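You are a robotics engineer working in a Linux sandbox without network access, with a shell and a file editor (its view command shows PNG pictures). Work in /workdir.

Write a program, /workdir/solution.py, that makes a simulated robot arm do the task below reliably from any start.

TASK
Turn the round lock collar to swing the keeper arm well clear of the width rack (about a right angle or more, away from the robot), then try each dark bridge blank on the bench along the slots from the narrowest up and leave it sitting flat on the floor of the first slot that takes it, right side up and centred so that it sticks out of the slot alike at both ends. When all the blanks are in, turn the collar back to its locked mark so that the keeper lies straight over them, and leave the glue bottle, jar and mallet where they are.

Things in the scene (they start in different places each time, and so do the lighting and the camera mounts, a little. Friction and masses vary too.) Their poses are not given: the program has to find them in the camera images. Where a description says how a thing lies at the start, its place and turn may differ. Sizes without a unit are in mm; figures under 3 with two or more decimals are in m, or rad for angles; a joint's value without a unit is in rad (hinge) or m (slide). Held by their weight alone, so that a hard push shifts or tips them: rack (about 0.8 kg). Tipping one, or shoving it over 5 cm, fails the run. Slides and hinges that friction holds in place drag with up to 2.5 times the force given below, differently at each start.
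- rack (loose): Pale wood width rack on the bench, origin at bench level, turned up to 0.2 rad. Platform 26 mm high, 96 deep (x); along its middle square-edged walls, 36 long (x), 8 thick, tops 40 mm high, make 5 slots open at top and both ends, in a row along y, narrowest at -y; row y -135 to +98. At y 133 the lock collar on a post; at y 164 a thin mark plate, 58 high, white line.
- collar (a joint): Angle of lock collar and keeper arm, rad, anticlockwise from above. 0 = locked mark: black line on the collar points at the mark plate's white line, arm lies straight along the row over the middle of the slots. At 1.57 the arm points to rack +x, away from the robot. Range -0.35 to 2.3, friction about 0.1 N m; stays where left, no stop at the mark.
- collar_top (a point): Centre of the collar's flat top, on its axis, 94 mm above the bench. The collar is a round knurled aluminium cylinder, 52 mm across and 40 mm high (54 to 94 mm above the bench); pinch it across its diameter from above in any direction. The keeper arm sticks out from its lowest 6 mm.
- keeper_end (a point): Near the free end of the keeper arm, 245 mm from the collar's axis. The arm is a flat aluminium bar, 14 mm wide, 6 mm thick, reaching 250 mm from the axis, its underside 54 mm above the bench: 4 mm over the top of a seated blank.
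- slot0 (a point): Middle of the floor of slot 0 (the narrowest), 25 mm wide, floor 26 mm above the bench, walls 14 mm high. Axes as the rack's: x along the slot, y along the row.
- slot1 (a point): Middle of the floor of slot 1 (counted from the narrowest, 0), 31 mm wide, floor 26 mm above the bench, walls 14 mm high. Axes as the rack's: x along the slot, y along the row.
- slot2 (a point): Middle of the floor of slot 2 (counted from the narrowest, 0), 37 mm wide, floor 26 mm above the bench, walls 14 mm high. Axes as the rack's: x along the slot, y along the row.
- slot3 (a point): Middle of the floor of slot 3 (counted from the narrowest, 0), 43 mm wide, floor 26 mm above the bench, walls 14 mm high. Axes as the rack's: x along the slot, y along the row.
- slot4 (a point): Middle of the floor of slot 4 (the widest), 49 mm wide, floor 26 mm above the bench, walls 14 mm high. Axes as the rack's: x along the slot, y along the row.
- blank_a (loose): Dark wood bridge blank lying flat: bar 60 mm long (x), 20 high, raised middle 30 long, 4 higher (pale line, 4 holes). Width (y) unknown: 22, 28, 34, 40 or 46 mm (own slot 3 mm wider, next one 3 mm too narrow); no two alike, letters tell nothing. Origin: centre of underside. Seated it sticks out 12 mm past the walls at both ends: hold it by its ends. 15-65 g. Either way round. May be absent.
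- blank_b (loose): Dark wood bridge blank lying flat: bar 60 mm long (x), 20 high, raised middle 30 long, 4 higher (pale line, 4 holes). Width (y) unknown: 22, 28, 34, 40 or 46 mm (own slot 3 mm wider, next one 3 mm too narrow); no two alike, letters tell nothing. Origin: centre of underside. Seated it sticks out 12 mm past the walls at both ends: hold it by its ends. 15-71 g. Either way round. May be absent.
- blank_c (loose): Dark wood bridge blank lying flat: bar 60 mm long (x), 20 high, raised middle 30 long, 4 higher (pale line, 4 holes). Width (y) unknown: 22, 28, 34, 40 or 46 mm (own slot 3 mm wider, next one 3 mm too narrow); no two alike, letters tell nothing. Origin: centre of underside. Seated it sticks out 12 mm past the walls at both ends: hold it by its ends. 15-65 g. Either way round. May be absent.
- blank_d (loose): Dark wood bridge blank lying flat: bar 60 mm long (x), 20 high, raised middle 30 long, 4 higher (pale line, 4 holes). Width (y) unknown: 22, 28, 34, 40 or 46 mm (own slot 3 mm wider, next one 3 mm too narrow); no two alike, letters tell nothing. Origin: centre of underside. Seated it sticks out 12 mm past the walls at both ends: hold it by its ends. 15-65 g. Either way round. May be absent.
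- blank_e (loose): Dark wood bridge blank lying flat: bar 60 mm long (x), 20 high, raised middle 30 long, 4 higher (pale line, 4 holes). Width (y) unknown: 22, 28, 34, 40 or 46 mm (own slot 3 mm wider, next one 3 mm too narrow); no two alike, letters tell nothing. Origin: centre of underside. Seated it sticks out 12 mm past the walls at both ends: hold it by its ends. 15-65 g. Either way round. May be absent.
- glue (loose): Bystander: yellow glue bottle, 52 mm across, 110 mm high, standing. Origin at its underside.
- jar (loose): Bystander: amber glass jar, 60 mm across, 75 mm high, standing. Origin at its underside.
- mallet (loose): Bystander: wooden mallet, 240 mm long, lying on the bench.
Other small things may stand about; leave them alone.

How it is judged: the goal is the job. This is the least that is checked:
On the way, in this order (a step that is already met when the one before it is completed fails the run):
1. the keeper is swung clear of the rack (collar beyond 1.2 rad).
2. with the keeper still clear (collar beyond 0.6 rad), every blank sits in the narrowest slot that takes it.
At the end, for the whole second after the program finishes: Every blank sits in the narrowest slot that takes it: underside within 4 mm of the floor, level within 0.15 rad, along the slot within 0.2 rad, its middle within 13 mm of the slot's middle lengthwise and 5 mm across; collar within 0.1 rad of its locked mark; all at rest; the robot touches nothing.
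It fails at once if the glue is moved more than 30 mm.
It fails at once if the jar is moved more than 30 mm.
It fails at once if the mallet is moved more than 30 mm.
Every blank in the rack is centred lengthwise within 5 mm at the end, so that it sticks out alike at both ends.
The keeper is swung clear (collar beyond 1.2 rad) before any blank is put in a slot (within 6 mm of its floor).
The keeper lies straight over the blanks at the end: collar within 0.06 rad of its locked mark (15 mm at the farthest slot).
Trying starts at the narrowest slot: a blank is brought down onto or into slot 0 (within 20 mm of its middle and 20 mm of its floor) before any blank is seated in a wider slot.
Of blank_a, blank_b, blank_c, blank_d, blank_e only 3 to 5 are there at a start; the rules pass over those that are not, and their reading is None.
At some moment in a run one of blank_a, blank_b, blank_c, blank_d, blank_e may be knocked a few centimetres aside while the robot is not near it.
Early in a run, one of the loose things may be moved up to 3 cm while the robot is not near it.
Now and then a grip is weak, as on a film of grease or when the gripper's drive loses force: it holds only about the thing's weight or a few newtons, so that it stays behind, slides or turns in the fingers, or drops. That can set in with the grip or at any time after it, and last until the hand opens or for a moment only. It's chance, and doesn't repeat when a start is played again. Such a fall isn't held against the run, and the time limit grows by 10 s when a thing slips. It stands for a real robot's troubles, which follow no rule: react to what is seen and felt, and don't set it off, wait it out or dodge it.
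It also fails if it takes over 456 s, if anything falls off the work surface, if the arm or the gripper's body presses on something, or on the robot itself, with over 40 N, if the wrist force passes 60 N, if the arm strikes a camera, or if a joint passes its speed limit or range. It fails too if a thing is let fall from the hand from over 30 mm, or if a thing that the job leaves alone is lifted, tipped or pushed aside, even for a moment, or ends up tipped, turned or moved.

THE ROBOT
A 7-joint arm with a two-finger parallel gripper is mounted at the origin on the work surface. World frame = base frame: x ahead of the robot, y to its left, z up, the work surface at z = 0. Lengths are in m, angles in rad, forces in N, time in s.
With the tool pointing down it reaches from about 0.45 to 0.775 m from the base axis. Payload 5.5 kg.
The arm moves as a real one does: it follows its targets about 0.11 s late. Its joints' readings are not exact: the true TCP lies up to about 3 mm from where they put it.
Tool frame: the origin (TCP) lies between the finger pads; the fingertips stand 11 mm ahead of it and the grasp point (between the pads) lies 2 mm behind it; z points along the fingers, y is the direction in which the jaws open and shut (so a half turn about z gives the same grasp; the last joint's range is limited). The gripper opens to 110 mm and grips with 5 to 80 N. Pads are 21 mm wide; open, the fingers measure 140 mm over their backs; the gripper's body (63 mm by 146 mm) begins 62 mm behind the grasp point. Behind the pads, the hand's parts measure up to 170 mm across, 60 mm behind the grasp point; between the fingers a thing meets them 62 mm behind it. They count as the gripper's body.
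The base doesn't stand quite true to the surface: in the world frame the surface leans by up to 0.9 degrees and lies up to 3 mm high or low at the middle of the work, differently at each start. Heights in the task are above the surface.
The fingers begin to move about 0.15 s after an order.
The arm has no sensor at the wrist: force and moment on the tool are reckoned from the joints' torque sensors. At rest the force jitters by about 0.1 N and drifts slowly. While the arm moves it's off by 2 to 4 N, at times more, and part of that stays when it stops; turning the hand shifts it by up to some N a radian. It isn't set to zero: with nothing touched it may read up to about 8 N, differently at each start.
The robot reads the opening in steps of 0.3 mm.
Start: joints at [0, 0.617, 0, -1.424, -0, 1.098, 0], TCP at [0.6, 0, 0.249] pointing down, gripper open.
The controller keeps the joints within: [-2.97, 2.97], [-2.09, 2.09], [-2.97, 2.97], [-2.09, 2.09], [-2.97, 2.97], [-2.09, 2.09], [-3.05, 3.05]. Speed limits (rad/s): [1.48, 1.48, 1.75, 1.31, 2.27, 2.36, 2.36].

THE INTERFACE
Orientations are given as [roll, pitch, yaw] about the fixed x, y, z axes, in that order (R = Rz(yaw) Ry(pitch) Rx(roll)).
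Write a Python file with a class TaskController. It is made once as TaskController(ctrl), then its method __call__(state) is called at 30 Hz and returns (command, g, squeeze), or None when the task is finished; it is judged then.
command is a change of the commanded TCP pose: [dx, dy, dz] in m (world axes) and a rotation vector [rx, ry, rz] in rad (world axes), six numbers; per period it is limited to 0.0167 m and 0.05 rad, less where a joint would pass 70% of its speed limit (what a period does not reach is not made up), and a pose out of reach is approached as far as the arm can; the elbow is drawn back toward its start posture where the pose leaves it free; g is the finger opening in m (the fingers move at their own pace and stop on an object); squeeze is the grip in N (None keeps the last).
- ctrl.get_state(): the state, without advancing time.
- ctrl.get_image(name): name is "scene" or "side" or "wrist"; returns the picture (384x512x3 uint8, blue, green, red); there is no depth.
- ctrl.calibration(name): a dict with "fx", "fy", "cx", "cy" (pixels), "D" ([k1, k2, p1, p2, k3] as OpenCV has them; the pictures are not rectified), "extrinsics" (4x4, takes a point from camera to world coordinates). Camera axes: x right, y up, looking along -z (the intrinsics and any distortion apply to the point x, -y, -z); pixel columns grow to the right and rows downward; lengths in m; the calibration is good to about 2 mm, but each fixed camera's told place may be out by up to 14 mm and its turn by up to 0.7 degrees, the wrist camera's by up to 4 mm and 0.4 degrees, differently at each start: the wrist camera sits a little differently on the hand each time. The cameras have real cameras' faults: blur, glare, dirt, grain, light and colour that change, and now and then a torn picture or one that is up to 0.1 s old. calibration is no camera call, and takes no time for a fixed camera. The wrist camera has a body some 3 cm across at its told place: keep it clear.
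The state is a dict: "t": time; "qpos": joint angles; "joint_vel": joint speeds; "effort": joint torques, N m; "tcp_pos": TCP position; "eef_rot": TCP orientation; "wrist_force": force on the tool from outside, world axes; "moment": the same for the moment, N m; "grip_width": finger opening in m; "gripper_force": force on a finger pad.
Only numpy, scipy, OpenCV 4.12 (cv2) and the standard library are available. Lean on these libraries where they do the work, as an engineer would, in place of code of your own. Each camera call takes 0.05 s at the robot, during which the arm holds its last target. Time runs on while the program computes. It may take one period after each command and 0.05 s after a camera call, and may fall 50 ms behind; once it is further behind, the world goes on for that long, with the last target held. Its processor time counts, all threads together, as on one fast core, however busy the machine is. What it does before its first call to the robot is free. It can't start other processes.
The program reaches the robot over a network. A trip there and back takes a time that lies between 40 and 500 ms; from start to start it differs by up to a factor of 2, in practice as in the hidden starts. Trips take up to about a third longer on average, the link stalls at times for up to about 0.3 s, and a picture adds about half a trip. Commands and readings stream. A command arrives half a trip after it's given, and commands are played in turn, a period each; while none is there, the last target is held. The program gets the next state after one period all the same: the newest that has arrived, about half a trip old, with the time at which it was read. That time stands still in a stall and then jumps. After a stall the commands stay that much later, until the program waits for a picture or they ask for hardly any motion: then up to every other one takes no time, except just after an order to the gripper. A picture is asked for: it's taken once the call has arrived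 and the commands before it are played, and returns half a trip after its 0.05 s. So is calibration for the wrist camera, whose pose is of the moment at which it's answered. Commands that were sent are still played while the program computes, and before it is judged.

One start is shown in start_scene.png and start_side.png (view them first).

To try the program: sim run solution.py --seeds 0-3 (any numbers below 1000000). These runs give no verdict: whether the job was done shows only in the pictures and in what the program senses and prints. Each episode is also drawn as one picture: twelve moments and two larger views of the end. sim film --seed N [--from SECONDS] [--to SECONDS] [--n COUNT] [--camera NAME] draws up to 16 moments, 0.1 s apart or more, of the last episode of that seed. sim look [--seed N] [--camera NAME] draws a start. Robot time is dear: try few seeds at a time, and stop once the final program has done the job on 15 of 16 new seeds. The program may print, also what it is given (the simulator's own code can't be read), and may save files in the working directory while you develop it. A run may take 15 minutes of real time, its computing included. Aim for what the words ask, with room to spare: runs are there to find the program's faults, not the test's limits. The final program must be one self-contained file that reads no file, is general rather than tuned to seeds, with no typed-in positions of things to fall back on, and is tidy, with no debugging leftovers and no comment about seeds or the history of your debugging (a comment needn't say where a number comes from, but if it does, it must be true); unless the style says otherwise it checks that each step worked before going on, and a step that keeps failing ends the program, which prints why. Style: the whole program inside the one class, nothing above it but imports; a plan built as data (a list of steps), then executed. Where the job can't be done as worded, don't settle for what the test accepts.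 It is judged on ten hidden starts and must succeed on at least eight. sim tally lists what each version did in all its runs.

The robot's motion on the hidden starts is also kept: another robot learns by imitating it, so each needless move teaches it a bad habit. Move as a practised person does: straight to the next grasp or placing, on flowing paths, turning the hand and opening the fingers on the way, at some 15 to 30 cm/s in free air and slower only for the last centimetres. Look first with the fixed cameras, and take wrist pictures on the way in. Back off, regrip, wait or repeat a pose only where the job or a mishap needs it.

View /workdir/start_scene.png

View /workdir/start_side.png

```bash
cd /workdir; ls -la; sim --help; sim run --help; sim look --help; sim film --help; nproc; python3 -c "import cv2,scipy,numpy;print(cv2.__version__,scipy.__version__,numpy.__version__)"; python3 -c "import matplotlib"
```

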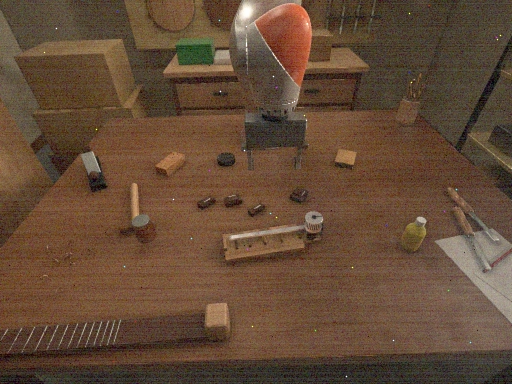

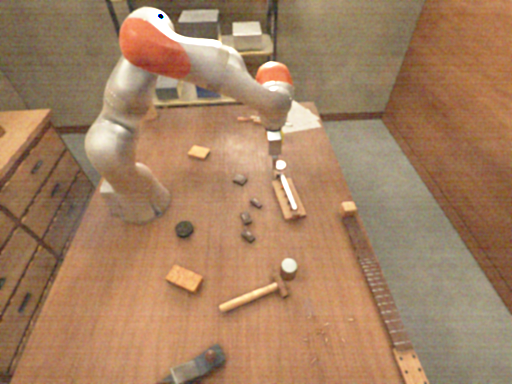

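```text
total 700
drwxr-xr-x  3 agent agent   4096 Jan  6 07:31 .
drwxr-xr-x 23 root  root    4096 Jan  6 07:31 ..
drwxr-xr-x  2 agent agent   4096 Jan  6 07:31 pics
-rw-r--r--  1 agent agent 406391 Jan  1  1970 start_scene.png
-rw-r--r--  1 agent agent 294222 Jan  1  1970 start_side.png
usage: sim [-h] {run,look,film,tally} ...

positional arguments:
  {run,look,film,tally}

options:
  -h, --help            show this help message and exit
usage: sim run [-h] [--seeds SEEDS] [--film] program

positional arguments:
  program

options:
  -h, --help     show this help message and exit
  --seeds SEEDS
  --film
usage: sim look [-h] [--seed SEED] [--camera CAMERA]

options:
  -h, --help       show this help message and exit
  --seed SEED
  --camera CAMERA
usage: sim film [-h] [--seed SEED] [--from START] [--to STOP] [--n N]
                [--camera CAMERA]

options:
  -h, --help       show this help message and exit
  --seed SEED
  --from START
  --to STOP
  --n N
  --camera CAMERA
4
4.12.0 1.16.1 2.3.5
Traceback (most recent call last):
  File "<string>", line 1, in <module>
    import matplotlib
ModuleNotFoundError: No module named 'matplotlib'
```

```bash
cd /workdir; for s in 0 1 2 3; do for c in scene side wrist; do sim look --seed $s --camera $c; done; done; ls pics; sim tally
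```

```text
picture: /workdir/pics/look_1.png
picture: /workdir/pics/look_2.png
picture: /workdir/pics/look_3.png
picture: /workdir/pics/look_4.png
picture: /workdir/pics/look_5.png
picture: /workdir/pics/look_6.png
picture: /workdir/pics/look_7.png
picture: /workdir/pics/look_8.png
picture: /workdir/pics/look_9.png
picture: /workdir/pics/look_10.png
picture: /workdir/pics/look_11.png
picture: /workdir/pics/look_12.png
look_1.png
look_10.png
look_11.png
look_12.png
look_2.png
look_3.png
look_4.png
look_5.png
look_6.png
look_7.png
look_8.png
look_9.png
no runs yet
```

```bash
cd /workdir; python3 -c "
import cv2,numpy as np
im=[cv2.imread(f'pics/look_{i}.png') for i in range(1,13)]
print([i.shape for i in im])
cv2.imwrite('m.png',np.vstack([np.hstack(im[3*i:3*i+3]) for i in range(4)]))"
```

View /workdir/m.png

```text
[(384, 512, 3), (384, 512, 3), (384, 512, 3), (384, 512, 3), (384, 512, 3), (384, 512, 3), (384, 512, 3), (384, 512, 3), (384, 512, 3), (384, 512, 3), (384, 512, 3), (384, 512, 3)]
```

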